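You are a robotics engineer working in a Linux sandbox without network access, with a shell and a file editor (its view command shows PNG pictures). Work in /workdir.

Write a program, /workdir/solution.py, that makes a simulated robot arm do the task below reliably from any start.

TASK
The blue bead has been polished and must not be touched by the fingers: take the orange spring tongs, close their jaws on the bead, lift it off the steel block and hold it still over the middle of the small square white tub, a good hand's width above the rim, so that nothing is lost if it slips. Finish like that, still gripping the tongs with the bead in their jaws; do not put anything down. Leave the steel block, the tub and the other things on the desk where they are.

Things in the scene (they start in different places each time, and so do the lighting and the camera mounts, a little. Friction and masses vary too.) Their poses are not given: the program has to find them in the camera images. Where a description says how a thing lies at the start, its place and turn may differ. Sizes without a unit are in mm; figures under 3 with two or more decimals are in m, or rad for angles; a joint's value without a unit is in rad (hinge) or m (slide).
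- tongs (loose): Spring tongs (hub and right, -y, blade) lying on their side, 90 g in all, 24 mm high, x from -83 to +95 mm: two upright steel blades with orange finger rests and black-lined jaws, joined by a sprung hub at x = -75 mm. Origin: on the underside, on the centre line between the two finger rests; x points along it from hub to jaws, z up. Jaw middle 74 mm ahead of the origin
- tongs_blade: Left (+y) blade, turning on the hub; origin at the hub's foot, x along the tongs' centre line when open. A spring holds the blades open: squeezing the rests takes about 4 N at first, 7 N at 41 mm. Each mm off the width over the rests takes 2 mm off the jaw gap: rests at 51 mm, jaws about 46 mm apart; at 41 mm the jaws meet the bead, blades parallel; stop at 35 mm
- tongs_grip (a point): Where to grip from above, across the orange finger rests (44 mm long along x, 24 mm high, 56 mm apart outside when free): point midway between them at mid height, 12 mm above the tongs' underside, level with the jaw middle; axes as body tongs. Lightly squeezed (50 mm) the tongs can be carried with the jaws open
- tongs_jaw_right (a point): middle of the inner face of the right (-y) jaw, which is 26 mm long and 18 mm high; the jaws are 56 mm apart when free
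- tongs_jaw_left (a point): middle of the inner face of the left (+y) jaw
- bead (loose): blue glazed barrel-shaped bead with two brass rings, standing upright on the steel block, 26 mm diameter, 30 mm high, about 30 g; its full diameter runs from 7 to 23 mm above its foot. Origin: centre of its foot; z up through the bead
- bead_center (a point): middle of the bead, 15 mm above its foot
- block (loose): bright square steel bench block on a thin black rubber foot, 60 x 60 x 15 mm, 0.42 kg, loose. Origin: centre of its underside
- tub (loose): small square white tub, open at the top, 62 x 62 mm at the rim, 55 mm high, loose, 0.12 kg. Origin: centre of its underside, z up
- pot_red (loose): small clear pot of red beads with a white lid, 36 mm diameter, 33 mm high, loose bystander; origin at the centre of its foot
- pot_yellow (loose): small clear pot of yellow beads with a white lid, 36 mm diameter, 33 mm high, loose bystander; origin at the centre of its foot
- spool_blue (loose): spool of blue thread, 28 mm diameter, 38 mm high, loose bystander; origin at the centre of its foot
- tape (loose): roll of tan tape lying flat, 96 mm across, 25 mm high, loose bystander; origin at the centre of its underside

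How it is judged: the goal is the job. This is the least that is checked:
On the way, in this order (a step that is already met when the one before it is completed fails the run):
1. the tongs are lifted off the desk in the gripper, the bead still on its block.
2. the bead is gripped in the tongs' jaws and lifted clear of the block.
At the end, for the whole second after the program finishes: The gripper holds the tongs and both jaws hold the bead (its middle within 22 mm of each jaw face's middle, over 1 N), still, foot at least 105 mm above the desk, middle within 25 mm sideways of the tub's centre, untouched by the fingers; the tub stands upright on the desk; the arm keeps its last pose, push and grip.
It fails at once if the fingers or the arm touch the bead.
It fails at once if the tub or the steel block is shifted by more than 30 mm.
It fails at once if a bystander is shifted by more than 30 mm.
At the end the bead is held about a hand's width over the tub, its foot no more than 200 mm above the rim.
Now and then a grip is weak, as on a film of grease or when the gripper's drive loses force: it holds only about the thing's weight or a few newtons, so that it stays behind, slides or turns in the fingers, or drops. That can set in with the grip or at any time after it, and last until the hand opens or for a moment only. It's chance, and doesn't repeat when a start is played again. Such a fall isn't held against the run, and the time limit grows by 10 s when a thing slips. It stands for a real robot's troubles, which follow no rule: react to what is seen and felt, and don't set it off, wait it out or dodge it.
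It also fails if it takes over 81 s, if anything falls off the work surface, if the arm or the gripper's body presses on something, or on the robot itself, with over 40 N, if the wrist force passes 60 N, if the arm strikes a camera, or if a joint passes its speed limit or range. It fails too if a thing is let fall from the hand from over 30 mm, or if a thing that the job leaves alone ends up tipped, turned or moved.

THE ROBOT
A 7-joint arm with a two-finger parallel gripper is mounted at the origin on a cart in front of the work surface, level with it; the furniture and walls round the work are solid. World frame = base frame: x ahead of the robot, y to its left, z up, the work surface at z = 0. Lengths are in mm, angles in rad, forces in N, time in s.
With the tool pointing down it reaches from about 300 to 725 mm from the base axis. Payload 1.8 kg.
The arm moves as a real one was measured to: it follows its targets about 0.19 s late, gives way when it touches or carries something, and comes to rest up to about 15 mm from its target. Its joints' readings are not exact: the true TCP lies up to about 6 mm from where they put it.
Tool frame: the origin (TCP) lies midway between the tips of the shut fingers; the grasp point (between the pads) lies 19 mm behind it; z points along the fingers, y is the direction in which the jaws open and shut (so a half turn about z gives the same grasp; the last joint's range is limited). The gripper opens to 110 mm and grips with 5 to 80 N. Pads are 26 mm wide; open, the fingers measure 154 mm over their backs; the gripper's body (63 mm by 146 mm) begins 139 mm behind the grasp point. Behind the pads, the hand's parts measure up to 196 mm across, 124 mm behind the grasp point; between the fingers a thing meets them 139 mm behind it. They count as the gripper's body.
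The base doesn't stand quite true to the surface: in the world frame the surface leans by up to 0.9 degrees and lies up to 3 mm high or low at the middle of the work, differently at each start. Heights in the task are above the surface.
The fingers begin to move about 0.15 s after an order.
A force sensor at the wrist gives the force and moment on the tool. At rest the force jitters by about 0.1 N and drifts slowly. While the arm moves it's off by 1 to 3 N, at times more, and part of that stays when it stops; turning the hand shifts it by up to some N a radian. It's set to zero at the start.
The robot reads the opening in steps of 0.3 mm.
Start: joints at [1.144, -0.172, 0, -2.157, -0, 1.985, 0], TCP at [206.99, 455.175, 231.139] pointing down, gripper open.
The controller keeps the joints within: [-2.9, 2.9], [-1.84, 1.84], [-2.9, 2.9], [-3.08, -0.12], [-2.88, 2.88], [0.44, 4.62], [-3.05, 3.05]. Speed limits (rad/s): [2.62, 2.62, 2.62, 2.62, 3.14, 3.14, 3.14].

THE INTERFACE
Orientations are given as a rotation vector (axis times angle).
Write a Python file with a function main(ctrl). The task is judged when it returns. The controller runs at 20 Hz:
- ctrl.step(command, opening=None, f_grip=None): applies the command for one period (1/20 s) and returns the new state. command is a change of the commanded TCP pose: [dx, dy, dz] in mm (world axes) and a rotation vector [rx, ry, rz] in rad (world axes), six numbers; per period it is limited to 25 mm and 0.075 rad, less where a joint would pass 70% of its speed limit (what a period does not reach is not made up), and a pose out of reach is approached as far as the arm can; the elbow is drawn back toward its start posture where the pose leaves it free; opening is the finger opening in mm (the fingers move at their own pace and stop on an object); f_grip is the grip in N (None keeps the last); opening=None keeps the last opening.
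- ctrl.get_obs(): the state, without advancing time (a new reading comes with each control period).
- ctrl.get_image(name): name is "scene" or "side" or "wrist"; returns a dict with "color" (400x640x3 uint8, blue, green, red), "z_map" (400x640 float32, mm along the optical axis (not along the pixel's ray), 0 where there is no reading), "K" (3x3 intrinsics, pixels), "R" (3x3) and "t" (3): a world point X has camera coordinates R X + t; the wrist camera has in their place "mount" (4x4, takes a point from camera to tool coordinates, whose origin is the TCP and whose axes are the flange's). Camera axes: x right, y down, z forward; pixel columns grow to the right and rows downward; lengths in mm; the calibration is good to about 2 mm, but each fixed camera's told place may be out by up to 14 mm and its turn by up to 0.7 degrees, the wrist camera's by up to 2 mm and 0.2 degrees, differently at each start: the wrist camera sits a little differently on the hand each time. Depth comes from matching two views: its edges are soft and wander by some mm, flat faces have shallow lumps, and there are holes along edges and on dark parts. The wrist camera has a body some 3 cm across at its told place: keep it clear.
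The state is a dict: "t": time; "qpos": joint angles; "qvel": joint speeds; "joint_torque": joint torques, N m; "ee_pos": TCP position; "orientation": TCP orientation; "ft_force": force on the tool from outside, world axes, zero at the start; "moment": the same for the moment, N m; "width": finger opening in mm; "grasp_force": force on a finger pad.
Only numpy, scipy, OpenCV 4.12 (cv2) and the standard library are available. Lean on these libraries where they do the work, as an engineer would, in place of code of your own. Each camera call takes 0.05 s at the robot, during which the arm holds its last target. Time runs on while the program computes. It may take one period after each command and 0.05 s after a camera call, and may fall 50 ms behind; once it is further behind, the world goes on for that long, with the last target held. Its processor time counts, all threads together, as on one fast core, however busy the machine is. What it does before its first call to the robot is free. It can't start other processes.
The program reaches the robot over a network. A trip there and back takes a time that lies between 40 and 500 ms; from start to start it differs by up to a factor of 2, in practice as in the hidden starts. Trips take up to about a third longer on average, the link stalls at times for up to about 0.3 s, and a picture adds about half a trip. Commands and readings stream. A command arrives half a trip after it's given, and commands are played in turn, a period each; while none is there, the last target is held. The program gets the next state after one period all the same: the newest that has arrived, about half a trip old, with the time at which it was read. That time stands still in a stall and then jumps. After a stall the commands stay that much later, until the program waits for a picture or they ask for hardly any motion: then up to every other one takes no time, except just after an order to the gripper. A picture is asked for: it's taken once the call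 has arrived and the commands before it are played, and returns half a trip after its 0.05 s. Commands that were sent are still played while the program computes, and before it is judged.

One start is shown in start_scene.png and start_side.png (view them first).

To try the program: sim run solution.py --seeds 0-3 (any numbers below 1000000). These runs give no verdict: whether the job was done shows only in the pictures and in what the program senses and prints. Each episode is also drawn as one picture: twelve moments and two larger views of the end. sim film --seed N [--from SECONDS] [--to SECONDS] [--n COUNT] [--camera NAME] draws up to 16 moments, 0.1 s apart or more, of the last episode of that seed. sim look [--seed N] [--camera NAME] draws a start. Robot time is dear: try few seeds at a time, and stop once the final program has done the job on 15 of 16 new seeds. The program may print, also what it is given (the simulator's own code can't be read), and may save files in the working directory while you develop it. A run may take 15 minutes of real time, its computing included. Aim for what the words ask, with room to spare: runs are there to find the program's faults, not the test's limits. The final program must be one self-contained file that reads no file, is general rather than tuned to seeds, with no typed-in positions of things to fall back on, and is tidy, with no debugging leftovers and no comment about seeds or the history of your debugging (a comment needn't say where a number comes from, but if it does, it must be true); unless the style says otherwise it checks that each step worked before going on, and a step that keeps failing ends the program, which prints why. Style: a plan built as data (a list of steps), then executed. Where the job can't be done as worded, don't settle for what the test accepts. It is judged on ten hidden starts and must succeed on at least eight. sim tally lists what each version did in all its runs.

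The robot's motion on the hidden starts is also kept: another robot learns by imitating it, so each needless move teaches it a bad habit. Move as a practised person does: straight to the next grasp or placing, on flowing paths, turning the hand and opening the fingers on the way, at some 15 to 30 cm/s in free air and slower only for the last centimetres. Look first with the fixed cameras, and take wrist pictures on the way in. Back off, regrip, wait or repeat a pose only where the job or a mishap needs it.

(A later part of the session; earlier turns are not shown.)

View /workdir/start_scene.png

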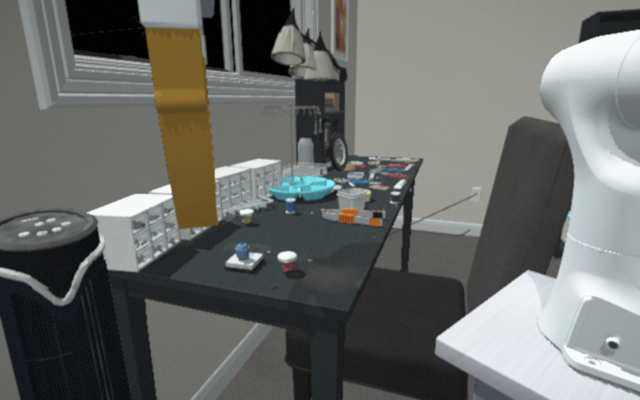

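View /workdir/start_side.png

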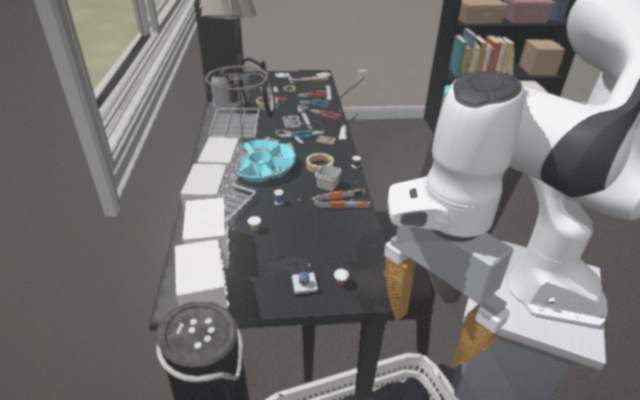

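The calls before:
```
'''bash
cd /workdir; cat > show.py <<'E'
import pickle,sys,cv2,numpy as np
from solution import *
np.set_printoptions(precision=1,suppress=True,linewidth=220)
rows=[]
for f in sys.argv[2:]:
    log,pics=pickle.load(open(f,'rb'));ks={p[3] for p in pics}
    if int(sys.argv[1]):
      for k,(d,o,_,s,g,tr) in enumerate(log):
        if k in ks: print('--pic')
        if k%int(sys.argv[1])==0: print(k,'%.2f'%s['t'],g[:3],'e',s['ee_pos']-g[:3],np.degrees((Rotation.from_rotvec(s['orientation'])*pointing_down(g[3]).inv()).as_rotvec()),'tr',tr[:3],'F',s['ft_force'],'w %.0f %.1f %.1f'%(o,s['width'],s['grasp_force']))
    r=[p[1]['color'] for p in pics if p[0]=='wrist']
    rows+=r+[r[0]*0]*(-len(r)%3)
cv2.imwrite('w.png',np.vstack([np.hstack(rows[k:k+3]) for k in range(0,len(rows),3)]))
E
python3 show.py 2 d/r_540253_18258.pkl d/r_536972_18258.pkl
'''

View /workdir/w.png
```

```text
--pic
0 0.49 [207.7 455.4 232. ] e [-0.1  0.1  0. ] [ 0.1 -0.   0. ] tr [0. 0. 0.] F [-0.1  0.  -0.1] w 74 110.4 0.0
2 0.59 [209.5 452.5 231.2] e [-1.9  3.   0.8] [ 0.1 -0.   0.5] tr [0. 0. 0.] F [-0.2  0.1 -0. ] w 74 110.4 0.0
4 0.69 [215.5 442.9 228.6] e [-7.8 12.6  3.4] [ 0.1 -0.1  2.3] tr [0. 0. 0.] F [-0.1 -0.   0.1] w 74 110.4 0.0
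6 0.79 [226.2 425.6 224. ] e [-18.6  29.9   8.1] [ 0.1 -0.1  5.4] tr [0. 0. 0.] F [-0.1  0.  -0. ] w 74 110.4 0.0
8 0.89 [240.  403.3 217.9] e [-31.9  52.   14.1] [ 0.1 -0.   9.4] tr [0. 0. 0.] F [-0.6 -0.1 -0.2] w 74 87.9 0.0
10 0.99 [254.4 380.1 211.7] e [-43.5  73.2  19.8] [ 0.1  0.  13.2] tr [0. 0. 0.] F [-0.8  1.4  0.2] w 74 75.6 0.0
12 1.09 [268.8 357.  205.4] e [-51.4  88.2  23. ] [-0.2  0.3 15.7] tr [0. 0. 0.] F [-1.1  1.6  0.4] w 74 74.2 0.0
14 1.18 [283.2 333.8 199.1] e [-55.8  97.3  24.6] [-0.4  0.7 17.2] tr [0. 0. 0.] F [-0.1  0.8  0.1] w 74 74.2 0.0
16 1.29 [297.6 310.6 192.8] e [-53.8  97.9  24.1] [-0.5  1.1 17.3] tr [0. 0. 0.] F [-0.8  0.  -0.2] w 74 73.9 0.0
18 1.39 [312.  287.4 186.6] e [-51.4  96.8  24. ] [-0.5  1.2 17.3] tr [0. 0. 0.] F [ 1.3  1.1 -0.7] w 74 73.9 0.0
20 1.49 [326.3 264.2 180.3] e [-50.   94.8  24.1] [-0.4  1.3 17.3] tr [0. 0. 0.] F [2.1 0.4 0. ] w 74 73.9 0.0
22 1.59 [340.7 241.  174. ] e [-50.1  93.4  24.4] [-0.3  1.3 17.3] tr [0. 0. 0.] F [1.2 0.4 0.5] w 74 73.9 0.0
24 1.69 [355.1 217.8 167.7] e [-50.8  92.6  24.7] [-0.2  1.3 17.3] tr [0. 0. 0.] F [ 1.9 -1.3 -0.7] w 74 73.9 0.0
26 1.79 [369.5 194.7 161.4] e [-51.7  92.1  24.9] [-0.1  1.2 17.4] tr [0. 0. 0.] F [ 0.9 -0.5 -0.8] w 74 73.9 0.0
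28 1.89 [383.9 171.5 155.2] e [-52.4  91.8  24.9] [-0.   1.2 17.4] tr [0. 0. 0.] F [ 3.8 -1.1  0.2] w 74 73.9 0.0
30 1.99 [398.3 148.3 148.9] e [-53.   91.5  25. ] [ 0.1  1.1 17.4] tr [0. 0. 0.] F [ 2.9 -1.   0. ] w 74 73.9 0.0
32 2.09 [412.7 125.1 142.6] e [-53.6  91.3  25.3] [ 0.2  1.  17.4] tr [0. 0. 0.] F [ 3.2 -1.4 -0.5] w 74 73.9 0.0
34 2.19 [427.1 101.9 136.3] e [-55.   91.   26.6] [ 0.5  0.8 17.4] tr [0. 0. 0.] F [ 2.4 -1.9 -0.4] w 74 73.9 0.0
36 2.29 [441.5  78.7 130.1] e [-56.6  90.9  28.4] [ 0.7  0.5 17.4] tr [0. 0. 0.] F [ 4.1 -1.8  0.6] w 74 73.9 0.0
38 2.39 [455.8  55.5 123.8] e [-57.9  91.2  29.9] [ 0.9  0.3 17.5] tr [0. 0. 0.] F [ 3.  -3.5 -0.3] w 74 73.9 0.0
40 2.49 [470.2  32.4 117.5] e [-59.6  91.6  29.8] [ 1.1 -0.  17.5] tr [0. 0. 0.] F [ 2.4 -2.9 -0.4] w 74 73.9 0.0
42 2.59 [484.6   9.2 111.2] e [-62.1  91.3  28.7] [ 1.1 -0.2 17.6] tr [0. 0. 0.] F [ 2.4 -3.6 -0. ] w 74 73.9 0.0
44 2.69 [499. -14. 105.] e [-63.9  90.3  28.3] [ 0.8 -0.3 17.7] tr [0. 0. 0.] F [ 3.  -3.6 -0.5] w 74 73.9 0.0
46 2.79 [513.3 -37.   98.7] e [-64.6  88.6  28.8] [ 0.4 -0.4 17.9] tr [0. 0. 0.] F [ 4.3 -3.7 -1.2] w 74 73.9 0.0
48 2.89 [525.8 -57.1  93.3] e [-63.4  84.9  29. ] [ 0.2 -0.5 17.4] tr [0. 0. 0.] F [ 3.8 -5.7  0.8] w 74 73.9 0.0
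50 2.99 [533.9 -70.3  89.7] e [-57.9  75.4  27.3] [ 0.1 -0.5 15.6] tr [0. 0. 0.] F [ 3.6 -6.4  0.3] w 74 73.9 0.0
52 3.08 [537.4 -75.9  88.2] e [-48.9  60.4  23.8] [ 0.2 -0.5 12.8] tr [0. 0. 0.] F [ 4.7 -3.4  1. ] w 74 73.9 0.0
54 3.19 [537.9 -76.7  88. ] e [-35.   37.3  18. ] [ 0.1 -0.4  8.6] tr [0. 0. 0.] F [ 3.8 -6.7  0.6] w 74 73.9 0.0
56 3.29 [537.9 -76.7  88. ] e [-23.4  17.6  12.3] [ 0.  -0.3  5.3] tr [0. 0. 0.] F [ 4.6 -6.8 -0.4] w 74 73.9 0.0
58 3.39 [537.9 -76.7  88. ] e [-14.9   2.9   7.2] [-0.2 -0.1  3. ] tr [0. 0. 0.] F [ 3.7 -7.4  0.1] w 74 73.9 0.0
--pic
60 3.93 [538.6 -77.3  85. ] e [-5.7 -1.7  3.7] [-0.5  0.2  0.9] tr [ 1.5  0.7 -0.2] F [ 3.5 -5.9 -0.3] w 74 73.9 0.0
62 4.03 [541.3 -79.7  78. ] e [-8.4  0.4 10.8] [-0.5  0.2 -0.4] tr [ 3.7  2.  -0.4] F [ 3.5 -5.8 -0. ] w 74 73.9 0.0
64 4.13 [543.3 -81.5  67. ] e [-10.5   1.8  21.8] [-0.5  0.2 -1.4] tr [ 5.4  3.  -0.5] F [ 3.7 -6.3  0. ] w 74 73.9 0.0
66 4.23 [543.5 -81.6  55.2] e [-10.7   2.3  33.5] [-0.5  0.2 -1.5] tr [ 5.5  3.1 -0.5] F [ 3.6 -6.1  0.3] w 74 73.9 0.0
68 4.33 [543.5 -81.6  46. ] e [-9.5  2.9 41.2] [-0.3  0.1 -1.7] tr [ 5.9  3.  -0.5] F [ 3.  -5.9  0.4] w 74 73.9 0.0
70 4.42 [543.5 -81.6  39.5] e [-6.4  3.1 43.6] [-0.2 -0.1 -1.7] tr [ 5.9  3.  -0.5] F [ 3.1 -5.8  0.6] w 74 73.9 0.0
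72 4.53 [543.5 -81.6  35.9] e [-3.   2.6 37.3] [-0.1 -0.3 -1.5] tr [ 5.9  3.  -0.5] F [ 4.2 -5.3  0.1] w 74 73.9 0.0
74 4.63 [543.5 -81.6  34.2] e [-1.6  1.8 27. ] [-0.1 -0.2 -1.4] tr [ 6.7  2.2 -0.5] F [ 4.3 -5.8 -0.3] w 74 73.9 0.0
76 4.72 [543.5 -81.6  28.3] e [-1.2  1.2 22.5] [-0.2 -0.  -1.4] tr [ 6.9  2.  -0.5] F [ 3.9 -6.  -0.5] w 74 73.9 0.0
78 4.83 [543.5 -81.6  21.3] e [-1.2  0.8 19.9] [-0.3  0.2 -1.4] tr [ 7.   2.  -0.5] F [ 3.9 -6.  -1.1] w 74 73.9 0.0
80 4.93 [543.5 -81.6  14.4] e [-1.5  0.6 21.8] [-0.3  0.4 -1.3] tr [ 7.1  2.1 -0.5] F [ 4.  -5.3 -0.5] w 74 73.9 0.0
82 5.03 [543.5 -81.6   9.8] e [-1.1  0.4 23.9] [-0.3  0.4 -1. ] tr [ 7.4  2.  -0.5] F [ 3.8 -6.  -0.1] w 74 73.9 0.0
84 5.13 [543.5 -81.6   8.7] e [-0.1  0.1 21.9] [-0.2  0.2 -0.7] tr [ 7.5  1.9 -0.5] F [ 2.9 -6.2 -0.4] w 74 73.9 0.0
86 5.22 [543.5 -81.6   8.7] e [ 1.  -0.2 17.7] [-0.1  0.1 -0.5] tr [ 7.2  1.9 -0.5] F [ 4.3 -6.6  0.4] w 74 73.9 0.0
88 5.33 [543.5 -81.6   8.7] e [ 2.  -0.5 11.1] [-0.1  0.  -0.3] tr [ 6.7  2.1 -0.5] F [ 3.8 -5.9 -0.5] w 74 73.9 0.0
90 5.43 [543.5 -81.6   8.7] e [ 2.1 -0.7  5.4] [-0.1  0.1 -0.2] tr [ 6.2  2.2 -0.5] F [ 3.7 -6.  -0.5] w 74 73.9 0.0
92 5.53 [543.5 -81.6   8.7] e [ 1.6 -0.5  2.1] [-0.   0.2 -0.1] tr [ 6.   2.4 -0.5] F [ 3.9 -6.1 -0.4] w 74 73.9 0.0
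94 5.63 [543.5 -81.6   8.7] e [ 1.4 -0.1  1.1] [ 0.1  0.2 -0.1] tr [ 6.   2.4 -0.5] F [ 3.3 -5.7 -0.1] w 66 73.9 0.0
96 5.73 [543.5 -81.6   8.7] e [1.6 0.4 1. ] [ 0.2  0.2 -0.1] tr [ 6.   2.4 -0.5] F [ 4.  -6.1  0.4] w 59 73.9 0.0
98 5.83 [543.5 -81.6   8.7] e [1.8 0.9 0.9] [ 0.3  0.1 -0.1] tr [ 6.   2.4 -0.5] F [ 3.8 -5.9 -0.2] w 51 73.9 0.0
100 5.93 [543.5 -81.6   8.7] e [2.  1.3 0.7] [ 0.4  0.1 -0.1] tr [ 6.   2.4 -0.5] F [ 4.  -5.7 -0. ] w 51 71.8 0.0
102 6.03 [543.5 -81.6   8.7] e [2.1 1.7 0.6] [ 0.5  0.1 -0.1] tr [ 6.   2.4 -0.5] F [ 3.8 -5.8 -0. ] w 51 64.8 0.0
104 6.13 [543.5 -81.6   8.7] e [2.1 1.9 0.5] [ 0.6  0.1 -0.2] tr [ 6.   2.4 -0.5] F [ 3.7 -6.2  0.2] w 51 57.2 2.5
106 6.23 [543.5 -81.6   8.7] e [2.4 2.  0.5] [ 0.7  0.  -0.2] tr [ 6.   2.4 -0.5] F [ 3.4 -6.2  1.2] w 51 52.0 4.6
108 6.33 [543.5 -81.6   9.6] e [ 2.5  2.  -0.5] [ 0.7 -0.  -0.2] tr [ 6.   2.4 -0.5] F [ 3.2 -6.2  2. ] w 51 51.1 4.7
110 6.43 [543.5 -81.6  15.3] e [ 2.6  2.  -6.2] [ 0.8 -0.  -0.3] tr [ 6.   2.4 -0.5] F [ 3.  -6.2  2.2] w 51 51.1 4.6
112 6.53 [543.5 -81.6  27.9] e [  2.7   2.1 -18.8] [ 0.9 -0.  -0.3] tr [ 6.   2.4 -0.5] F [ 3.  -6.5  2.2] w 51 51.1 4.7
114 6.63 [543.5 -81.6  45.7] e [  2.9   2.3 -36.5] [ 1.  -0.1 -0.3] tr [ 6.   2.4 -0.5] F [ 3.  -6.2  1.9] w 51 51.1 4.7
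116 6.73 [543.6 -81.5  63.8] e [  3.4   2.5 -54.2] [ 1.  -0.1 -0.3] tr [ 6.   2.4 -0.5] F [ 3.7 -6.  -1. ] w 51 51.1 4.4
118 6.83 [546.7 -79.8  77.6] e [  2.1   1.2 -65.8] [ 1.  -0.4 -0.2] tr [ 6.   2.4 -0.5] F [ 3.6 -6.  -1.8] w 51 51.1 4.4
120 6.93 [557.  -74.1  84.4] e [ -4.7  -4.5 -65.2] [ 0.9 -0.9  0.1] tr [ 6.   2.4 -0.5] F [ 3.7 -5.6 -1.6] w 51 51.1 4.4
122 7.03 [575.3 -64.   85.9] e [-21.  -14.4 -52.4] [ 1.  -1.   0.3] tr [ 6.   2.4 -0.5] F [ 4.4 -6.7 -1.5] w 51 51.1 4.4
124 7.13 [598.6 -51.1  85.9] e [-42.2 -26.7 -33.8] [ 1.1 -1.1  0.6] tr [ 6.   2.4 -0.5] F [ 2.9 -5.7  0.4] w 51 51.1 4.4
126 7.23 [621.5 -38.4  85.9] e [-60.9 -37.4 -15.8] [ 1.2 -1.4  0.7] tr [ 6.   2.4 -0.5] F [ 2.9 -5.3 -0.2] w 51 51.1 4.4
128 7.33 [638.8 -28.8  85.9] e [-69.9 -41.3  -2.9] [ 1.3 -1.8  0.7] tr [ 6.   2.4 -0.5] F [ 3.3 -7.1 -0.1] w 51 51.1 4.4
130 7.43 [647.9 -23.7  85.9] e [-66.1 -36.4   5.1] [ 1.4 -2.1  0.8] tr [ 6.   2.4 -0.5] F [ 2.3 -5.5  0.1] w 51 51.1 4.4
132 7.53 [650.3 -22.4  85.9] e [-50.8 -24.8   9. ] [ 1.5 -2.2  0.8] tr [ 6.   2.4 -0.5] F [ 3.3 -5.2 -0.3] w 51 51.1 4.4
134 7.62 [650.4 -22.4  85.9] e [-32.4 -12.5   9.4] [ 1.6 -2.3  0.9] tr [ 6.   2.4 -0.5] F [ 3.5 -5.2 -1.2] w 51 51.1 4.4
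136 7.73 [650.4 -22.4  85.9] e [-13.   -0.5   6.7] [ 1.6 -2.2  1. ] tr [ 6.   2.4 -0.5] F [ 4.4 -3.8 -0.2] w 51 51.1 4.4
--pic
138 8.20 [650.3 -22.3  84.9] e [ 7.1  5.6 -2.3] [ 1.5 -1.7  0.9] tr [4.4 1.1 0.3] F [ 3.6 -5.6 -0.6] w 51 51.1 4.4
140 8.30 [650.1 -21.4  79.9] e [7.7 4.6 3.2] [ 1.5 -1.7  0.9] tr [ 2.1 -0.8  1.4] F [ 3.9 -5.8 -0.6] w 51 51.1 4.4
142 8.39 [649.8 -20.2  71.2] e [ 8.1  3.4 12.2] [ 1.5 -1.7  0.9] tr [-0.8 -3.   2.8] F [ 3.6 -5.9 -0.5] w 51 51.1 4.4
144 8.50 [649.8 -20.   63.8] e [ 7.6  2.9 19.5] [ 1.4 -1.6  0.9] tr [-1.1 -3.3  3. ] F [ 3.9 -5.6 -0.7] w 51 51.1 4.4
146 8.60 [649.8 -20.   59.3] e [ 5.3  1.6 23.5] [ 1.1 -1.2  0.7] tr [-1.2 -3.3  3. ] F [ 4.  -6.1 -0.8] w 51 51.1 4.4
148 8.70 [649.8 -20.   58.3] e [ 2.2 -0.4 22.1] [ 0.7 -0.7  0.3] tr [-1.3 -3.2  3. ] F [ 3.4 -6.3 -0. ] w 51 51.1 4.4
150 8.80 [649.8 -20.   55.3] e [-0.1 -2.  20.1] [ 0.4 -0.2  0.1] tr [-1.5 -2.8  3. ] F [ 4.3 -5.7 -0.8] w 51 51.1 4.4
152 8.90 [649.8 -20.   48.8] e [-2.8 -2.6 19.9] [ 0.3  0.4 -0.1] tr [-1.1 -2.2  3. ] F [ 3.8 -6.4 -1.3] w 51 51.1 4.4
154 9.00 [649.8 -20.   41.8] e [-5.2 -3.  21.1] [ 0.2  0.9 -0.1] tr [ 0.2 -1.6  3. ] F [ 3.5 -6.5 -0.9] w 51 51.1 4.4
156 9.10 [649.8 -20.   34.9] e [-6.7 -3.2 24.4] [ 0.1  1.3 -0.2] tr [ 1.7 -1.1  3. ] F [ 3.3 -6.1 -1.3] w 51 51.1 4.4
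158 9.20 [649.8 -20.   30.3] e [-7.8 -2.8 26.4] [-0.   1.5 -0.2] tr [ 3.1 -0.6  3. ] F [ 3.9 -6.4 -0.8] w 51 51.1 4.4
160 9.30 [649.8 -20.   29.3] e [-8.1 -2.1 23.9] [-0.   1.6 -0.2] tr [ 4.5 -0.3  3. ] F [ 3.4 -6.1 -0.9] w 51 51.1 4.4
162 9.40 [649.8 -20.   29.3] e [-6.1 -1.4 18.6] [-0.1  1.4 -0.2] tr [ 5.5 -0.1  3. ] F [ 3.  -5.9 -0.1] w 51 51.1 4.4
164 9.50 [649.8 -20.   29.3] e [-3.8 -0.9 12.1] [-0.1  1.2 -0.1] tr [ 6.  -0.1  3. ] F [ 3.5 -5.8 -1. ] w 51 51.1 4.4
166 9.59 [649.8 -20.   29.3] e [-2.3 -0.6  6.8] [-0.1  1.  -0.1] tr [6. 0. 3.] F [ 4.4 -6.  -0.9] w 51 51.1 4.4
168 9.70 [649.8 -20.   29.3] e [-0.9 -0.3  3.2] [-0.1  0.8 -0.1] tr [6.  0.1 3. ] F [ 3.8 -6.  -1.5] w 51 51.1 4.4
170 9.79 [649.8 -20.   29.3] e [ 0.2 -0.1  2.6] [-0.2  0.7 -0. ] tr [6.  0.1 3. ] F [ 3.5 -5.9 -1.2] w 48 51.1 4.4
172 9.90 [649.8 -20.   29.3] e [1.6 0.  2.9] [-0.2  0.4 -0. ] tr [6.  0.1 3. ] F [ 3.4 -5.7 -0.8] w 44 51.1 4.4
174 10.00 [649.8 -20.   29.3] e [2.5 0.1 3.1] [-0.2  0.3 -0. ] tr [6.  0.1 3. ] F [ 3.7 -5.9 -0.9] w 40 51.1 4.4
176 10.10 [649.8 -20.   29.3] e [2.9 0.2 3.2] [-0.2  0.2  0. ] tr [6.  0.1 3. ] F [ 3.7 -5.9 -0.8] w 37 50.2 4.6
178 10.20 [649.8 -20.   29.3] e [3.1 0.2 3.3] [-0.2  0.2  0. ] tr [6.  0.1 3. ] F [ 3.6 -5.9 -0.8] w 35 47.0 5.1
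180 10.29 [649.8 -20.   29.3] e [3.1 0.3 3.3] [-0.2  0.2  0. ] tr [6.  0.1 3. ] F [ 3.7 -6.  -0.8] w 35 43.5 5.8
182 10.40 [649.8 -20.   29.3] e [3.1 0.3 3.3] [-0.2  0.2  0. ] tr [6.  0.1 3. ] F [ 3.6 -5.8 -0.8] w 35 40.0 9.6
184 10.49 [649.8 -20.   29.3] e [3.1 0.3 3.3] [-0.2  0.2  0. ] tr [6.  0.1 3. ] F [ 3.6 -6.  -0.8] w 35 38.8 22.0
186 10.60 [649.8 -20.   29.4] e [3.1 0.3 3.2] [-0.2  0.2  0. ] tr [6.  0.1 3. ] F [ 3.8 -5.9 -0.6] w 35 38.8 22.0
188 10.70 [649.8 -20.   32. ] e [3.1 0.3 0.5] [-0.2  0.2  0. ] tr [6.  0.1 3. ] F [ 3.8 -5.9 -0.8] w 35 38.8 22.0
190 10.80 [649.8 -20.   40.7] e [ 3.1  0.4 -8.2] [-0.2  0.2  0. ] tr [6.  0.1 3. ] F [ 3.6 -5.9 -0.8] w 35 38.8 22.0
192 10.90 [649.8 -20.   56.3] e [  3.1   0.4 -23.8] [-0.3  0.2  0. ] tr [6.  0.1 3. ] F [ 3.7 -5.9 -0.6] w 35 38.8 22.0
194 11.00 [649.8 -20.   76.5] e [  3.1   0.4 -44. ] [-0.3  0.2  0.1] tr [6.  0.1 3. ] F [ 3.8 -5.9 -0.9] w 35 38.8 22.0
196 11.10 [649.5 -19.   97.5] e [  3.6  -0.6 -64.4] [-0.3  0.1  0.1] tr [6.  0.1 3. ] F [ 3.5 -6.3 -2.1] w 35 38.8 22.0
198 11.20 [647.7 -12.  118.5] e [  7.9  -7.4 -80.8] [-0.3 -0.3  0.1] tr [6.  0.1 3. ] F [ 2.5 -5.1 -3.2] w 35 38.8 22.0
200 11.30 [643.6   3.8 138.7] e [ 15.5 -23.  -89.5] [-0.3 -0.8  0.1] tr [6.  0.1 3. ] F [ 3.2 -6.6 -2.1] w 35 38.8 22.0
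202 11.40 [637.5  27.5 154.4] e [ 23.2 -46.3 -86.4] [-0.2 -0.9  0.1] tr [6.  0.1 3. ] F [ 4.1 -6.7 -2.7] w 35 38.8 22.0
204 11.50 [630.5  54.5 163.2] e [ 30.7 -71.3 -71.9] [-0.2 -1.1  0.1] tr [6.  0.1 3. ] F [ 4.1 -7.1 -3.6] w 35 38.8 22.0
206 11.60 [623.5  81.6 165.8] e [ 36.6 -91.7 -50.4] [-0.  -1.2  0.1] tr [6.  0.1 3. ] F [ 3.5 -7.5 -0.5] w 35 38.8 22.0
208 11.70 [616.4 108.7 165.9] e [  40.5 -104.   -28.6] [ 0.1 -1.3  0. ] tr [6.  0.1 3. ] F [ 3.5 -8.8  0.6] w 35 38.8 22.0
210 11.80 [609.4 135.8 165.9] e [  42.6 -107.   -11.3] [ 0.2 -1.4  0. ] tr [6.  0.1 3. ] F [ 3.1 -7.2  0.5] w 35 38.8 22.0
212 11.90 [603.  160.4 165.9] e [  43.9 -101.3   -0.2] [ 0.4 -1.5  0.2] tr [6.  0.1 3. ] F [ 4.6 -6.8  0.3] w 35 38.8 22.0
214 12.00 [598.5 177.8 165.9] e [ 42.3 -87.    3.8] [ 0.5 -1.5  0.3] tr [6.  0.1 3. ] F [ 4.6 -6.5 -1. ] w 35 38.8 22.0
216 12.10 [596.4 186.  165.9] e [ 36.1 -65.5   2.7] [ 0.5 -1.2  0.4] tr [6.  0.1 3. ] F [ 3.8 -5.3 -1.6] w 35 38.8 22.0
218 12.20 [596.  187.7 165.9] e [ 27.7 -40.   -0. ] [ 0.4 -0.9  0.4] tr [6.  0.1 3. ] F [ 3.9 -6.1 -0.1] w 35 38.8 22.0
220 12.30 [596.  187.7 165.9] e [ 19.9 -16.8  -1.8] [ 0.4 -0.7  0.4] tr [6.  0.1 3. ] F [ 3.  -4.2 -1.8] w 35 38.8 22.0
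222 12.40 [596.  187.7 165.9] e [14.5 -0.  -2.2] [ 0.4 -0.6  0.5] tr [6.  0.1 3. ] F [ 2.2 -3.6 -2.1] w 35 38.8 22.0
--pic
224 12.87 [595.9 187.7 166. ] e [13.   4.9 -2.3] [ 0.2 -0.7 -0. ] tr [6.  0.1 3. ] F [ 3.8 -6.  -1. ] w 35 38.8 22.0
226 12.97 [595.3 186.2 166.8] e [13.7  6.1 -3.1] [ 0.2 -0.7 -0. ] tr [6.  0.1 3. ] F [ 3.9 -5.9 -0.9] w 35 38.8 22.0
228 13.07 [593.5 182.3 169. ] e [15.5 10.1 -5.3] [ 0.2 -0.7 -0. ] tr [6.  0.1 3. ] F [ 4.  -5.7 -1. ] w 35 38.8 22.0
230 13.17 [591.1 177.  171.9] e [17.9 15.4 -8.3] [ 0.2 -0.7 -0. ] tr [6.  0.1 3. ] F [ 3.9 -5.6 -0.9] w 35 38.8 22.0
232 13.27 [589.3 173.  174.2] e [ 19.8  19.1 -10.3] [ 0.2 -0.7 -0. ] tr [6.  0.1 3. ] F [ 3.6 -5.5 -1.3] w 35 38.8 22.0
234 13.37 [588.6 171.6 175. ] e [ 20.7  19.2 -10.4] [ 0.2 -0.7 -0.1] tr [6.  0.1 3. ] F [ 3.8 -5.3 -1.5] w 35 38.8 22.0
236 13.47 [588.6 171.6 175. ] e [20.4 15.8 -8.9] [ 0.1 -0.8 -0.4] tr [6.  0.1 3. ] F [ 3.2 -5.3 -1. ] w 35 38.8 22.0
238 13.57 [588.6 171.6 175. ] e [19.7 11.1 -6.4] [ 0.  -1.  -0.7] tr [6.  0.1 3. ] F [ 3.5 -5.7 -1.4] w 35 38.8 22.0
--pic
240 14.03 [588.6 171.6 175. ] e [15.5  3.8 -1.3] [-0.2 -1.1 -1.2] tr [6.  0.1 3. ] F [ 3.4 -5.8 -1.1] w 35 38.8 22.0
242 14.12 [588.6 171.6 175. ] e [15.2  3.6 -1.6] [-0.2 -1.1 -1.2] tr [6.  0.1 3. ] F [ 3.6 -5.6 -1.1] w 35 38.8 22.0
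244 14.22 [588.6 171.6 175. ] e [15.1  3.6 -1.8] [-0.2 -1.  -1.2] tr [6.  0.1 3. ] F [ 3.7 -5.6 -1.1] w 35 38.8 22.0
--pic
0 0.46 [207.7 455.4 232. ] e [-0.1  0.1  0. ] [ 0.1 -0.   0. ] tr [0. 0. 0.] F [-0.1 -0.1 -0. ] w 74 110.4 0.0
2 0.56 [210.1 453.  231.2] e [-2.5  2.5  0.9] [ 0.1 -0.   0.5] tr [0. 0. 0.] F [-0.   0.1  0.2] w 74 110.4 0.0
4 0.66 [218.  445.  228.3] e [-10.4  10.5   3.7] [ 0.1 -0.   2. ] tr [0. 0. 0.] F [ 0.1  0.  -0. ] w 74 110.4 0.0
6 0.76 [232.3 430.6 223.3] e [-24.6  24.9   8.8] [ 0.1 -0.1  4.6] tr [0. 0. 0.] F [-0.3  0.2 -0.2] w 74 107.5 0.0
8 0.86 [250.6 412.1 216.7] e [-41.9  42.9  15.3] [ 0.1 -0.   7.9] tr [0. 0. 0.] F [-0.9  0.5 -0.1] w 74 80.9 0.0
10 0.95 [269.8 392.8 210. ] e [-57.   59.5  21.3] [ 0.1  0.1 11. ] tr [0. 0. 0.] F [-1.1  1.3  0.6] w 74 75.0 0.0
< truncated lines 136-138 >
...0
18 1.36 [346.2 315.6 182.8] e [-64.1  72.8  24.1] [-0.2  1.1 13.7] tr [0. 0. 0.] F [ 0.6 -0.1  0.7] w 74 73.9 0.0
20 1.45 [365.3 296.3 176. ] e [-64.8  72.8  24.4] [-0.2  1.1 13.9] tr [0. 0. 0.] F [ 1.3  0.7 -0.6] w 74 73.9 0.0
22 1.56 [384.5 277.  169.2] e [-63.4  70.1  24. ] [-0.   1.1 13.6] tr [0. 0. 0.] F [-1.2 -0.2  0.1] w 74 73.9 0.0
24 1.66 [403.6 257.7 162.4] e [-64.5  69.7  24.5] [ 0.1  1.  13.7] tr [0. 0. 0.] F [-1.6  1.3 -0.9] w 74 73.9 0.0
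26 1.76 [422.7 238.4 155.6] e [-66.2  69.1  25.8] [ 0.3  0.9 13.7] tr [0. 0. 0.] F [-2.2 -0.6 -0.2] w 74 73.9 0.0
28 1.86 [441.8 219.1 148.8] e [-68.1  68.4  27.7] [ 0.5  0.7 13.7] tr [0. 0. 0.] F [-1.7  0.2  2.9] w 74 73.9 0.0
30 1.96 [460.9 199.8 142. ] e [-69.6  68.   29.4] [ 0.7  0.5 13.7] tr [0. 0. 0.] F [-1.7 -0.3 -0.2] w 74 73.9 0.0
32 2.06 [480.  180.5 135.2] e [-70.8  67.5  29.8] [ 0.9  0.3 13.8] tr [0. 0. 0.] F [-2.9 -0.1  0.5] w 74 73.9 0.0
34 2.16 [499.2 161.2 128.4] e [-72.8  66.2  28.7] [ 0.8  0.1 13.8] tr [0. 0. 0.] F [-1.   0.5 -0.9] w 74 73.9 0.0
36 2.26 [518.3 141.9 121.6] e [-74.8  64.3  27.8] [ 0.6  0.  14. ] tr [0. 0. 0.] F [-0.8  0.5 -0.3] w 74 73.9 0.0
38 2.36 [537.4 122.6 114.8] e [-75.7  62.4  27.9] [ 0.2 -0.2 14.1] tr [0. 0. 0.] F [-2.7 -0.3  0.5] w 74 73.9 0.0
40 2.46 [556.5 103.3 108. ] e [-76.6  61.7  28.8] [-0.  -0.3 14.2] tr [0. 0. 0.] F [-2.7 -0.6 -0.1] w 74 73.9 0.0
42 2.56 [575.6  84.1 101.2] e [-77.5  61.8  29.7] [-0.1 -0.3 14.3] tr [0. 0. 0.] F [-2.8  0.7 -1.2] w 74 73.9 0.0
44 2.66 [593.1  66.4  95. ] e [-76.8  60.7  30. ] [-0.1 -0.3 14. ] tr [0. 0. 0.] F [-2.7 -0.1  1.9] w 74 73.9 0.0
46 2.76 [605.5  53.9  90.6] e [-71.1  54.4  28.2] [-0.1 -0.2 12.7] tr [0. 0. 0.] F [-4.1 -0.6  2.2] w 74 73.9 0.0
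48 2.86 [611.5  47.8  88.5] e [-58.9  41.7  24. ] [-0.1 -0.2 10.3] tr [0. 0. 0.] F [-2.5  0.3 -0.7] w 74 73.9 0.0
50 2.96 [612.8  46.5  88. ] e [-41.9  24.7  18.1] [-0.1 -0.3  7.1] tr [0. 0. 0.] F [-4.9 -1.   0.1] w 74 73.9 0.0
52 3.05 [612.8  46.5  88. ] e [-26.7   9.4  12.3] [-0.3 -0.3  4.6] tr [0. 0. 0.] F [-3.2 -2.1 -1. ] w 74 73.9 0.0
54 3.16 [612.8  46.5  88. ] e [-13.4  -4.2   6.2] [-0.6 -0.4  2.5] tr [0. 0. 0.] F [-2.2 -1.7 -0.2] w 74 73.9 0.0
--pic
56 3.67 [612.9  46.7  87. ] e [-1.9 -2.8  1.2] [-0.4 -0.5  1.1] tr [0.5 0.8 0. ] F [-3.8  0.5 -0.2] w 74 73.9 0.0
58 3.76 [614.7  49.4  82. ] e [-3.6 -5.8  6.3] [-0.4 -0.5  0.7] tr [ 0.7  1.2 -0. ] F [-3.6  0.4 -0.4] w 74 73.9 0.0
60 3.87 [618.6  55.4  73. ] e [ -7.4 -12.2  15.3] [-0.4 -0.5  0. ] tr [ 1.5  2.6 -0. ] F [-3.9  0.4 -0.4] w 74 73.9 0.0
62 3.96 [621.4  59.6  60.6] e [-10.3 -16.3  27.6] [-0.3 -0.5 -0.5] tr [2.1 3.6 0. ] F [-4.   0.3 -0.3] w 74 73.9 0.0
64 4.07 [621.8  60.3  49.7] e [-10.8 -14.9  37.3] [-0.2 -0.4 -0.6] tr [2.3 3.7 0.1] F [-4.   0.3  0.5] w 74 73.9 0.0
66 4.17 [621.8  60.3  41.5] e [-10.2 -10.6  41.6] [-0.1 -0.1 -0.4] tr [2.3 3.7 0.1] F [-4.2 -0.1  0.8] w 74 73.9 0.0
68 4.27 [621.8  60.3  36.1] e [-9.1 -5.  39.2] [-0.1  0.2 -0.1] tr [2.3 3.7 0.1] F [-3.1  0.1  1. ] w 74 73.9 0.0
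70 4.37 [621.8  60.3  34. ] e [-7.2 -0.9 29.8] [-0.2  0.4  0.1] tr [2.3 3.7 0.1] F [-2.9  0.3  1.7] w 74 73.9 0.0
72 4.46 [621.8  60.3  34. ] e [-6.3  0.3 18.4] [-0.3  0.6  0.2] tr [3.7 3.7 0.1] F [-3.7  0.6 -0. ] w 74 73.9 0.0
74 4.57 [621.8  60.3  34. ] e [-6.  -0.1  7.3] [-0.4  0.8  0.1] tr [5.4 3.6 0.1] F [-3.1  0.3 -0.4] w 74 73.9 0.0
76 4.66 [621.8  60.3  34. ] e [-5.7 -0.8  1.7] [-0.4  0.8  0.1] tr [6.5 3.7 0.1] F [-3.3 -0.2 -0.8] w 74 73.9 0.0
78 4.77 [621.8  60.3  34. ] e [-4.9 -1.1 -0.3] [-0.2  0.8 -0. ] tr [7.  4.  0.1] F [-3.8  0.3 -0.4] w 74 73.9 0.0
80 4.87 [621.8  60.3  34. ] e [-3.2 -0.9  0.7] [-0.   0.6 -0.1] tr [7.2 4.3 0.1] F [-3.6  0.2  0.2] w 74 73.9 0.0
82 4.97 [621.8  60.3  31. ] e [-1.1 -0.4  5. ] [ 0.2  0.4 -0.2] tr [ 7.4  4.3 -0.3] F [-3.8 -0.5  0.3] w 74 73.9 0.0
84 5.07 [621.8  60.3  24.5] e [ 0.4  0.3 12.1] [ 0.4  0.2 -0.2] tr [ 7.2  4.2 -1. ] F [-4.  -0.1  0.3] w 74 73.9 0.0
86 5.17 [621.8  60.3  17.5] e [ 1.1  1.4 19. ] [ 0.5  0.1 -0.3] tr [ 6.9  3.9 -1.5] F [-3.9  0.2  0.3] w 74 73.9 0.0
88 5.27 [621.8  60.3  11.1] e [ 1.7  2.6 24.9] [ 0.7  0.  -0.3] tr [ 6.5  3.4 -1.7] F [-3.8  0.4  0.2] w 74 73.9 0.0
90 5.37 [621.8  60.3   7.3] e [ 2.7  3.5 25.9] [ 0.8 -0.1 -0.3] tr [ 6.1  2.7 -1.7] F [-4.  -0.   0.7] w 74 73.9 0.0
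92 5.47 [621.8  60.3   7. ] e [ 3.5  3.9 20.5] [ 0.8 -0.1 -0.3] tr [ 5.5  2.  -1.7] F [-4.   0.1  0.5] w 74 73.9 0.0
94 5.56 [621.8  60.3   7. ] e [ 3.9  4.  13.5] [ 0.8 -0.1 -0.3] tr [ 4.7  1.3 -1.7] F [-2.7 -0.   0.5] w 74 73.9 0.1
96 5.67 [621.8  60.3   7. ] e [3.6 3.5 5.6] [ 0.7 -0.  -0.3] tr [ 4.   0.7 -1.7] F [-3.7 -0.2 -0.6] w 74 73.9 0.0
98 5.77 [621.8  60.3   7. ] e [2.9 2.8 1.1] [ 0.6  0.1 -0.3] tr [ 3.5  0.3 -1.7] F [-3.9  0.3 -0.6] w 74 73.9 0.0
100 5.87 [621.8  60.3   7. ] e [ 2.5  2.2 -0.3] [ 0.4  0.2 -0.3] tr [ 3.5  0.3 -1.7] F [-3.8  0.1 -0.2] w 66 73.9 0.0
102 5.97 [621.8  60.3   7. ] e [ 2.6  1.6 -0.3] [ 0.3  0.2 -0.2] tr [ 3.5  0.3 -1.7] F [-4.4  0.2  0.1] w 59 73.9 0.0
104 6.07 [621.8  60.3   7. ] e [ 2.7  1.1 -0.4] [ 0.2  0.2 -0.2] tr [ 3.5  0.3 -1.7] F [-3.8  0.   0.3] w 51 73.9 0.0
106 6.16 [621.8  60.3   7. ] e [ 2.8  0.9 -0.5] [ 0.1  0.2 -0.1] tr [ 3.5  0.3 -1.7] F [-3.8  0.2 -0. ] w 51 70.1 0.0
108 6.27 [621.8  60.3   7. ] e [ 2.8  0.7 -0.6] [ 0.1  0.2 -0.1] tr [ 3.5  0.3 -1.7] F [-4.3  0.   0.2] w 51 62.2 0.1
110 6.37 [621.8  60.3   7. ] e [ 2.8  0.5 -0.7] [ 0.1  0.2 -0.1] tr [ 3.5  0.3 -1.7] F [-4.2  0.1  0.4] w 51 54.6 4.2
112 6.47 [621.8  60.3   7. ] e [ 3.   0.6 -0.8] [ 0.1  0.2 -0.1] tr [ 3.5  0.3 -1.7] F [-4.2  0.3  1.1] w 51 51.4 4.7
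114 6.57 [621.8  60.3   7.9] e [ 3.   0.7 -1.7] [ 0.1  0.1 -0.1] tr [ 3.5  0.3 -1.7] F [-4.3  0.3  2.1] w 51 51.1 4.7
116 6.67 [621.8  60.3  13.6] e [ 3.   0.7 -7.4] [ 0.1  0.1 -0.1] tr [ 3.5  0.3 -1.7] F [-4.3  0.2  2.2] w 51 51.1 4.7
118 6.77 [621.8  60.3  26.3] e [  3.    0.7 -20. ] [ 0.1  0.1 -0.1] tr [ 3.5  0.3 -1.7] F [-4.3  0.2  2.1] w 51 51.1 4.8
120 6.87 [621.8  60.3  44. ] e [  3.1   0.7 -37.6] [ 0.1  0.1 -0.1] tr [ 3.5  0.3 -1.7] F [-4.1  0.4  0.6] w 51 51.1 4.6
122 6.97 [621.8  60.2  62.1] e [  3.3   0.8 -55.2] [ 0.1  0.1 -0.2] tr [ 3.5  0.3 -1.7] F [-4.1  0.5 -1. ] w 51 51.1 4.5
124 7.07 [622.2  58.1  75.8] e [  5.   3. -65.] [ 0.1 -0.3 -1. ] tr [ 3.5  0.3 -1.7] F [-3.7 -0.4 -2.1] w 51 51.1 4.5
126 7.16 [623.3  50.9  82.6] e [  6.8  10.4 -62.8] [ 0.1 -0.8 -3.7] tr [ 3.5  0.3 -1.7] F [-4.3  1.5 -2.2] w 51 51.1 4.5
128 7.27 [625.2  38.1  84. ] e [  6.1  23.7 -46.8] [ 0.2 -1.  -8.5] tr [ 3.5  0.3 -1.7] F [-3.8 -0.9 -1.8] w 51 51.1 4.5
130 7.36 [627.8  21.5  84. ] e [  4.3  40.  -29.3] [  0.3  -1.1 -14.7] tr [ 3.5  0.3 -1.7] F [-5.4  0.4  0.2] w 51 51.1 4.5
132 7.46 [630.4   4.3  84. ] e [  2.7  54.3 -13. ] [  0.4  -1.4 -20.1] tr [ 3.5  0.3 -1.7] F [-3.4  0.9  1.6] w 51 51.1 4.5
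134 7.57 [633.1 -12.9  84. ] e [ 1.1 63.  -3.1] [  0.4  -1.6 -23.1] tr [ 3.5  0.3 -1.7] F [-4.6  0.7  0.2] w 51 51.1 4.5
136 7.67 [635.7 -30.2  84. ] e [-0.4 65.7 -1.3] [  0.4  -1.7 -24.7] tr [ 3.5  0.3 -1.7] F [-3.2 -1.3 -0.7] w 51 51.1 4.5
138 7.77 [638.3 -47.4  84. ] e [-2.6 64.2 -1.8] [  0.4  -1.6 -25.5] tr [ 3.5  0.3 -1.7] F [-3.  -1.4  0.4] w 51 51.1 4.5
140 7.87 [641.  -64.6  84. ] e [-4.7 61.6 -2.2] [  0.3  -1.6 -25.8] tr [ 3.5  0.3 -1.7] F [-3.9 -0.3 -1.4] w 51 51.1 4.5
142 7.97 [643.6 -81.9  84. ] e [-6.1 60.  -2.1] [  0.3  -1.6 -26. ] tr [ 3.5  0.3 -1.7] F [-1.9  0.  -0.5] w 51 51.1 4.5
144 8.06 [646.3 -99.1  84. ] e [-7.  61.2 -1.8] [  0.3  -1.6 -26.6] tr [ 3.5  0.3 -1.7] F [-3.3  1.5 -1. ] w 51 51.1 4.5
146 8.17 [ 648.9 -116.3   84. ] e [-7.3 60.5 -1.4] [  0.3  -1.6 -26.1] tr [ 3.5  0.3 -1.7] F [-1.3 -1.2 -0.9] w 51 51.1 4.5
148 8.26 [ 651.6 -133.5   84. ] e [-7.7 62.7 -1.2] [  0.3  -1.7 -26.6] tr [ 3.5  0.3 -1.7] F [-1.9 -0.7 -0.9] w 51 51.1 4.5
150 8.37 [ 654.2 -150.8   84. ] e [-7.8 61.9 -1. ] [  0.2  -1.6 -26. ] tr [ 3.5  0.3 -1.7] F [-1.6 -0.   0.1] w 51 51.1 4.5
152 8.47 [ 656.8 -167.5   84. ] e [-8.1 61.7 -1. ] [  0.2  -1.6 -25.8] tr [ 3.5  0.3 -1.7] F [-0.3 -0.1 -1.6] w 51 51.1 4.5
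154 8.56 [ 658.8 -180.6   84. ] e [-8.  59.2 -1. ] [  0.1  -1.6 -24.8] tr [ 3.5  0.3 -1.7] F [-0.7  0.7 -1.3] w 51 51.1 4.5
156 8.67 [ 660.  -188.2   84. ] e [-6.7 48.3 -0.9] [  0.   -1.6 -20.6] tr [ 3.5  0.3 -1.7] F [-0.8  0.6 -1.4] w 51 51.1 4.5
158 8.77 [ 660.3 -190.6   84. ] e [-4.9 34.  -0.9] [ -0.1  -1.5 -15.1] tr [ 3.5  0.3 -1.7] F [ 0.9  0.1 -0.9] w 51 51.1 4.5
160 8.87 [ 660.4 -190.7   84. ] e [-2.8 18.8 -1. ] [-0.1 -1.5 -9.6] tr [ 3.5  0.3 -1.7] F [-0.  -0.9 -0.9] w 51 51.1 4.5
162 8.96 [ 660.4 -190.7   84. ] e [-1.   7.8 -1.3] [-0.2 -1.5 -5.9] tr [ 3.5  0.3 -1.7] F [ 0.1 -0.1 -0.8] w 51 51.1 4.5
164 9.07 [ 660.4 -190.7   84. ] e [ 0.8  0.5 -2. ] [-0.1 -1.5 -3.5] tr [ 3.5  0.3 -1.7] F [ 0.9 -0.2 -0.8] w 51 51.1 4.5
--pic
166 9.48 [ 659.9 -190.4   81. ] e [4.3 2.3 0.2] [ 0.  -1.5 -1.6] tr [ 2.4 -0.6 -0.8] F [ 0.7  1.  -0.8] w 51 51.1 4.5
168 9.58 [ 658.1 -189.    74. ] e [6.1 0.9 7.3] [ 0.  -1.5 -1.6] tr [ 0.8 -1.6  0.5] F [ 0.7  1.  -0.7] w 51 51.1 4.5
170 9.68 [ 657.1 -188.2   65.4] e [ 6.9  0.2 15.9] [ 0.  -1.5 -1.5] tr [-0.1 -2.2  1.2] F [ 1.   0.8 -0.6] w 51 51.1 4.5
172 9.78 [ 657.  -188.2   59.5] e [ 5.7  0.5 21.4] [ 0.1 -1.2 -1.2] tr [-0.1 -2.4  1.3] F [0.6 0.8 0.1] w 51 51.1 4.5
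174 9.88 [ 657.  -188.2   54.8] e [ 3.4  0.8 23.4] [ 0.2 -0.8 -0.7] tr [-0.3 -2.7  1.3] F [ 0.8  0.7 -0.2] w 51 51.1 4.5
176 9.97 [ 657.  -188.2   47.4] e [ 1.4  1.1 26. ] [ 0.2 -0.4 -0.3] tr [-0.9 -2.9  1.3] F [ 0.6  1.  -0.8] w 51 51.1 4.5
178 10.07 [ 657.  -188.2   40.4] e [-1.2  1.8 26.1] [ 0.4  0.2 -0.1] tr [-0.8 -3.1  1.3] F [ 1.6  0.9 -0.7] w 51 51.1 4.5
180 10.18 [ 657.  -188.2   33.5] e [-3.7  2.5 26.2] [0.5 0.8 0. ] tr [ 0.2 -3.6  1.3] F [ 1.2  1.4 -0.4] w 51 51.1 4.5
182 10.28 [ 657.  -188.2   28.9] e [-6.2  3.1 24.7] [0.7 1.3 0.1] tr [ 1.5 -4.2  1.3] F [ 1.2  0.1 -0.5] w 51 51.1 4.5
184 10.38 [ 657.  -188.2   27.7] e [-7.8  3.5 19.3] [0.8 1.6 0.2] tr [ 3.1 -5.   1.3] F [ 1.1  0.8 -0.7] w 51 51.1 4.5
186 10.47 [ 657.  -188.2   27.7] e [-6.9  3.1 13.7] [0.7 1.6 0.2] tr [ 4.5 -5.6  1.3] F [ 1.5  0.8 -1. ] w 51 51.1 4.5
188 10.58 [ 657.  -188.2   27.7] e [-4.9  2.2  7.3] [0.6 1.3 0.2] tr [ 5.3 -5.9  1.3] F [ 1.2  1.3 -1.4] w 51 51.1 4.5
190 10.68 [ 657.  -188.2   27.7] e [-3.2  1.5  3.2] [0.5 1.1 0.2] tr [ 5.7 -6.1  1.3] F [ 0.6  0.6 -1.4] w 51 51.1 4.5
192 10.78 [ 657.  -188.2   27.7] e [-1.3  0.6  1.2] [0.4 0.8 0.2] tr [ 5.8 -6.2  1.3] F [ 1.   1.6 -1.3] w 49 51.1 4.5
194 10.88 [ 657.  -188.2   27.7] e [ 0.4 -0.2  1.3] [0.2 0.6 0.2] tr [ 5.8 -6.2  1.3] F [ 1.   0.9 -0.7] w 46 51.1 4.5
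196 10.97 [ 657.  -188.2   27.7] e [ 1.8 -0.7  1.6] [0.1 0.4 0.2] tr [ 5.8 -6.2  1.3] F [ 1.2  1.  -0.4] w 42 51.1 4.5
198 11.07 [ 657.  -188.2   27.7] e [ 2.7 -1.2  1.8] [0.  0.2 0.2] tr [ 5.8 -6.2  1.3] F [ 0.9  1.1 -0.7] w 39 50.5 4.6
200 11.18 [ 657.  -188.2   27.7] e [ 2.8 -1.4  1.9] [-0.   0.2  0.2] tr [ 5.8 -6.2  1.3] F [ 1.   1.  -0.9] w 35 47.6 5.1
202 11.28 [ 657.  -188.2   27.7] e [ 2.8 -1.6  1.9] [-0.1  0.2  0.2] tr [ 5.8 -6.2  1.3] F [ 0.8  1.1 -0.8] w 35 43.8 6.0
204 11.38 [ 657.  -188.2   27.7] e [ 2.8 -1.8  1.9] [-0.1  0.2  0.2] tr [ 5.8 -6.2  1.3] F [ 1.1  1.  -0.9] w 35 40.3 6.9
206 11.48 [ 657.  -188.2   27.7] e [ 2.8 -1.9  1.9] [-0.2  0.2  0.2] tr [ 5.8 -6.2  1.3] F [ 1.1  1.  -0.9] w 35 38.8 22.0
208 11.57 [ 657.  -188.2   27.8] e [ 2.8 -1.9  1.8] [-0.2  0.2  0.2] tr [ 5.8 -6.2  1.3] F [ 1.1  1.  -1. ] w 35 38.8 22.0
210 11.68 [ 657.  -188.2   30.5] e [ 2.7 -2.  -0.9] [-0.2  0.2  0.2] tr [ 5.8 -6.2  1.3] F [ 1.   0.8 -1.1] w 35 38.8 22.0
212 11.78 [ 657.  -188.2   39.2] e [ 2.7 -2.1 -9.6] [-0.3  0.2  0.2] tr [ 5.8 -6.2  1.3] F [ 1.1  1.  -1.2] w 35 38.8 22.0
214 11.88 [ 657.  -188.2   54.8] e [  2.6  -2.3 -25.3] [-0.3  0.3  0.2] tr [ 5.8 -6.2  1.3] F [ 0.9  1.  -1.1] w 35 38.8 22.0
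216 11.98 [ 657.  -188.2   75. ] e [  2.6  -2.4 -45.4] [-0.3  0.3  0.2] tr [ 5.8 -6.2  1.3] F [ 1.1  0.7 -1.3] w 35 38.8 22.0
218 12.08 [ 657.  -187.1   96. ] e [  3.3  -3.8 -65.1] [-0.4  0.2  0.2] tr [ 5.8 -6.2  1.3] F [ 1.1  1.  -3. ] w 35 38.8 22.0
220 12.18 [ 656.4 -180.   117. ] e [  7.1 -12.  -79.5] [-0.6 -0.4  0.2] tr [ 5.8 -6.2  1.3] F [ 0.7  1.3 -2.1] w 35 38.8 22.0
222 12.28 [ 655.1 -163.6  136.4] e [ 11.4 -29.4 -84.9] [-0.7 -0.8  0.3] tr [ 5.8 -6.2  1.3] F [ 1.1  0.8 -2.9] w 35 38.8 22.0
224 12.38 [ 653.1 -139.2  150.6] e [ 14.6 -54.1 -78.4] [-0.8 -0.9  0.3] tr [ 5.8 -6.2  1.3] F [ 1.5  0.4 -2.4] w 35 38.8 22.0
226 12.48 [ 650.9 -111.5  157.7] e [ 17.2 -79.7 -61.5] [-0.9 -1.   0.5] tr [ 5.8 -6.2  1.3] F [-0.1  0.3 -0.7] w 35 38.8 22.0
228 12.58 [648.6 -83.5 159.4] e [ 19.3 -99.3 -39.7] [-1.1 -1.1  1. ] tr [ 5.8 -6.2  1.3] F [ 1.6 -0.1 -0.3] w 35 38.8 22.0
230 12.68 [646.4 -55.6 159.4] e [  21.8 -110.   -19.6] [-1.1 -1.2  1.4] tr [ 5.8 -6.2  1.3] F [ 0.  -0.9  1. ] w 35 38.8 22.0
232 12.78 [644.2 -27.7 159.4] e [  25.7 -113.9   -6.1] [-1.  -1.4  1.5] tr [ 5.8 -6.2  1.3] F [ 0.7 -0.8  1.9] w 35 38.8 22.0
234 12.88 [641.9   0.2 159.4] e [  28.9 -107.2    1.3] [-0.7 -1.6  1.7] tr [ 5.8 -6.2  1.3] F [2.  0.7 0.4] w 35 38.8 22.0
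236 12.98 [639.7  28.1 159.4] e [  28.1 -101.9    1.4] [-0.4 -1.3  1.8] tr [ 5.8 -6.2  1.3] F [ 1.7 -0.2  0.3] w 35 38.8 22.0
238 13.08 [637.4  56.  159.4] e [ 25.4 -98.4  -1.1] [-0.1 -0.7  1.8] tr [ 5.8 -6.2  1.3] F [ 0.5  3.  -1.5] w 35 38.8 22.0
240 13.18 [635.2  83.9 159.4] e [ 22.7 -97.2  -3.2] [ 0.1 -0.3  1.8] tr [ 5.8 -6.2  1.3] F [ 1.1  2.3 -0.7] w 35 38.8 22.0
242 13.28 [633.  111.8 159.4] e [ 20.8 -97.6  -4. ] [0.2 0.  1.8] tr [ 5.8 -6.2  1.3] F [ 1.8  2.1 -1.6] w 35 38.8 22.0
244 13.38 [630.7 139.7 159.4] e [ 19.6 -98.1  -3.8] [0.2 0.1 1.7] tr [ 5.8 -6.2  1.3] F [ 0.7  1.8 -2.2] w 35 38.8 22.0
246 13.48 [628.5 167.7 159.4] e [ 18.8 -98.4  -3.2] [0.2 0.1 1.7] tr [ 5.8 -6.2  1.3] F [-0.2 -0.1 -1.1] w 35 38.8 22.0
248 13.57 [626.2 195.5 159.4] e [  17.9 -100.7   -2.9] [0.2 0.1 1.7] tr [ 5.8 -6.2  1.3] F [ 0.8  0.5 -0.9] w 35 38.8 22.0
250 13.68 [624.2 220.4 159.4] e [ 14.9 -95.7  -2.7] [0.1 0.  1.7] tr [ 5.8 -6.2  1.3] F [ 2.1  0.1 -1.7] w 35 38.8 22.0
252 13.78 [622.9 237.5 159.4] e [ 10.6 -85.7  -2.4] [0.1 0.  1.7] tr [ 5.8 -6.2  1.3] F [ 0.7  0.3 -0.9] w 35 38.8 22.0
254 13.88 [622.2 245.3 159.4] e [  6.2 -66.7  -1.2] [ 0.1 -0.2  1.7] tr [ 5.8 -6.2  1.3] F [ 1.6 -0.2 -0.9] w 35 38.8 22.0
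256 13.98 [622.1 246.7 159.4] e [  3.3 -42.    0.2] [ 0.1 -0.5  1.8] tr [ 5.8 -6.2  1.3] F [ 0.5  2.3 -0.3] w 35 38.8 22.0
258 14.08 [622.1 246.7 159.4] e [  1.7 -19.7   0.7] [ 0.2 -0.8  1.8] tr [ 5.8 -6.2  1.3] F [ 1.6  2.3 -0.8] w 35 38.8 22.0
260 14.18 [622.1 246.7 159.4] e [ 0.7 -5.   0.3] [ 0.3 -0.9  1.9] tr [ 5.8 -6.2  1.3] F [ 2.1  2.3 -0.1] w 35 38.8 22.0
--pic
262 14.60 [622.1 246.7 159.4] e [ 5.5 -5.5 -1.6] [ 0.1 -0.9  1.2] tr [ 5.8 -6.2  1.3] F [ 1.3  1.1 -1.4] w 35 38.8 22.0
264 14.69 [622.1 246.7 159.4] e [ 5.7 -5.9 -1.4] [ 0.1 -0.9  1.2] tr [ 5.8 -6.2  1.3] F [ 1.1  0.9 -1.3] w 35 38.8 22.0
266 14.80 [622.1 246.7 159.4] e [ 5.6 -5.4 -1.3] [ 0.1 -0.9  1.2] tr [ 5.8 -6.2  1.3] F [ 1.   1.1 -1.2] w 35 38.8 22.0
```

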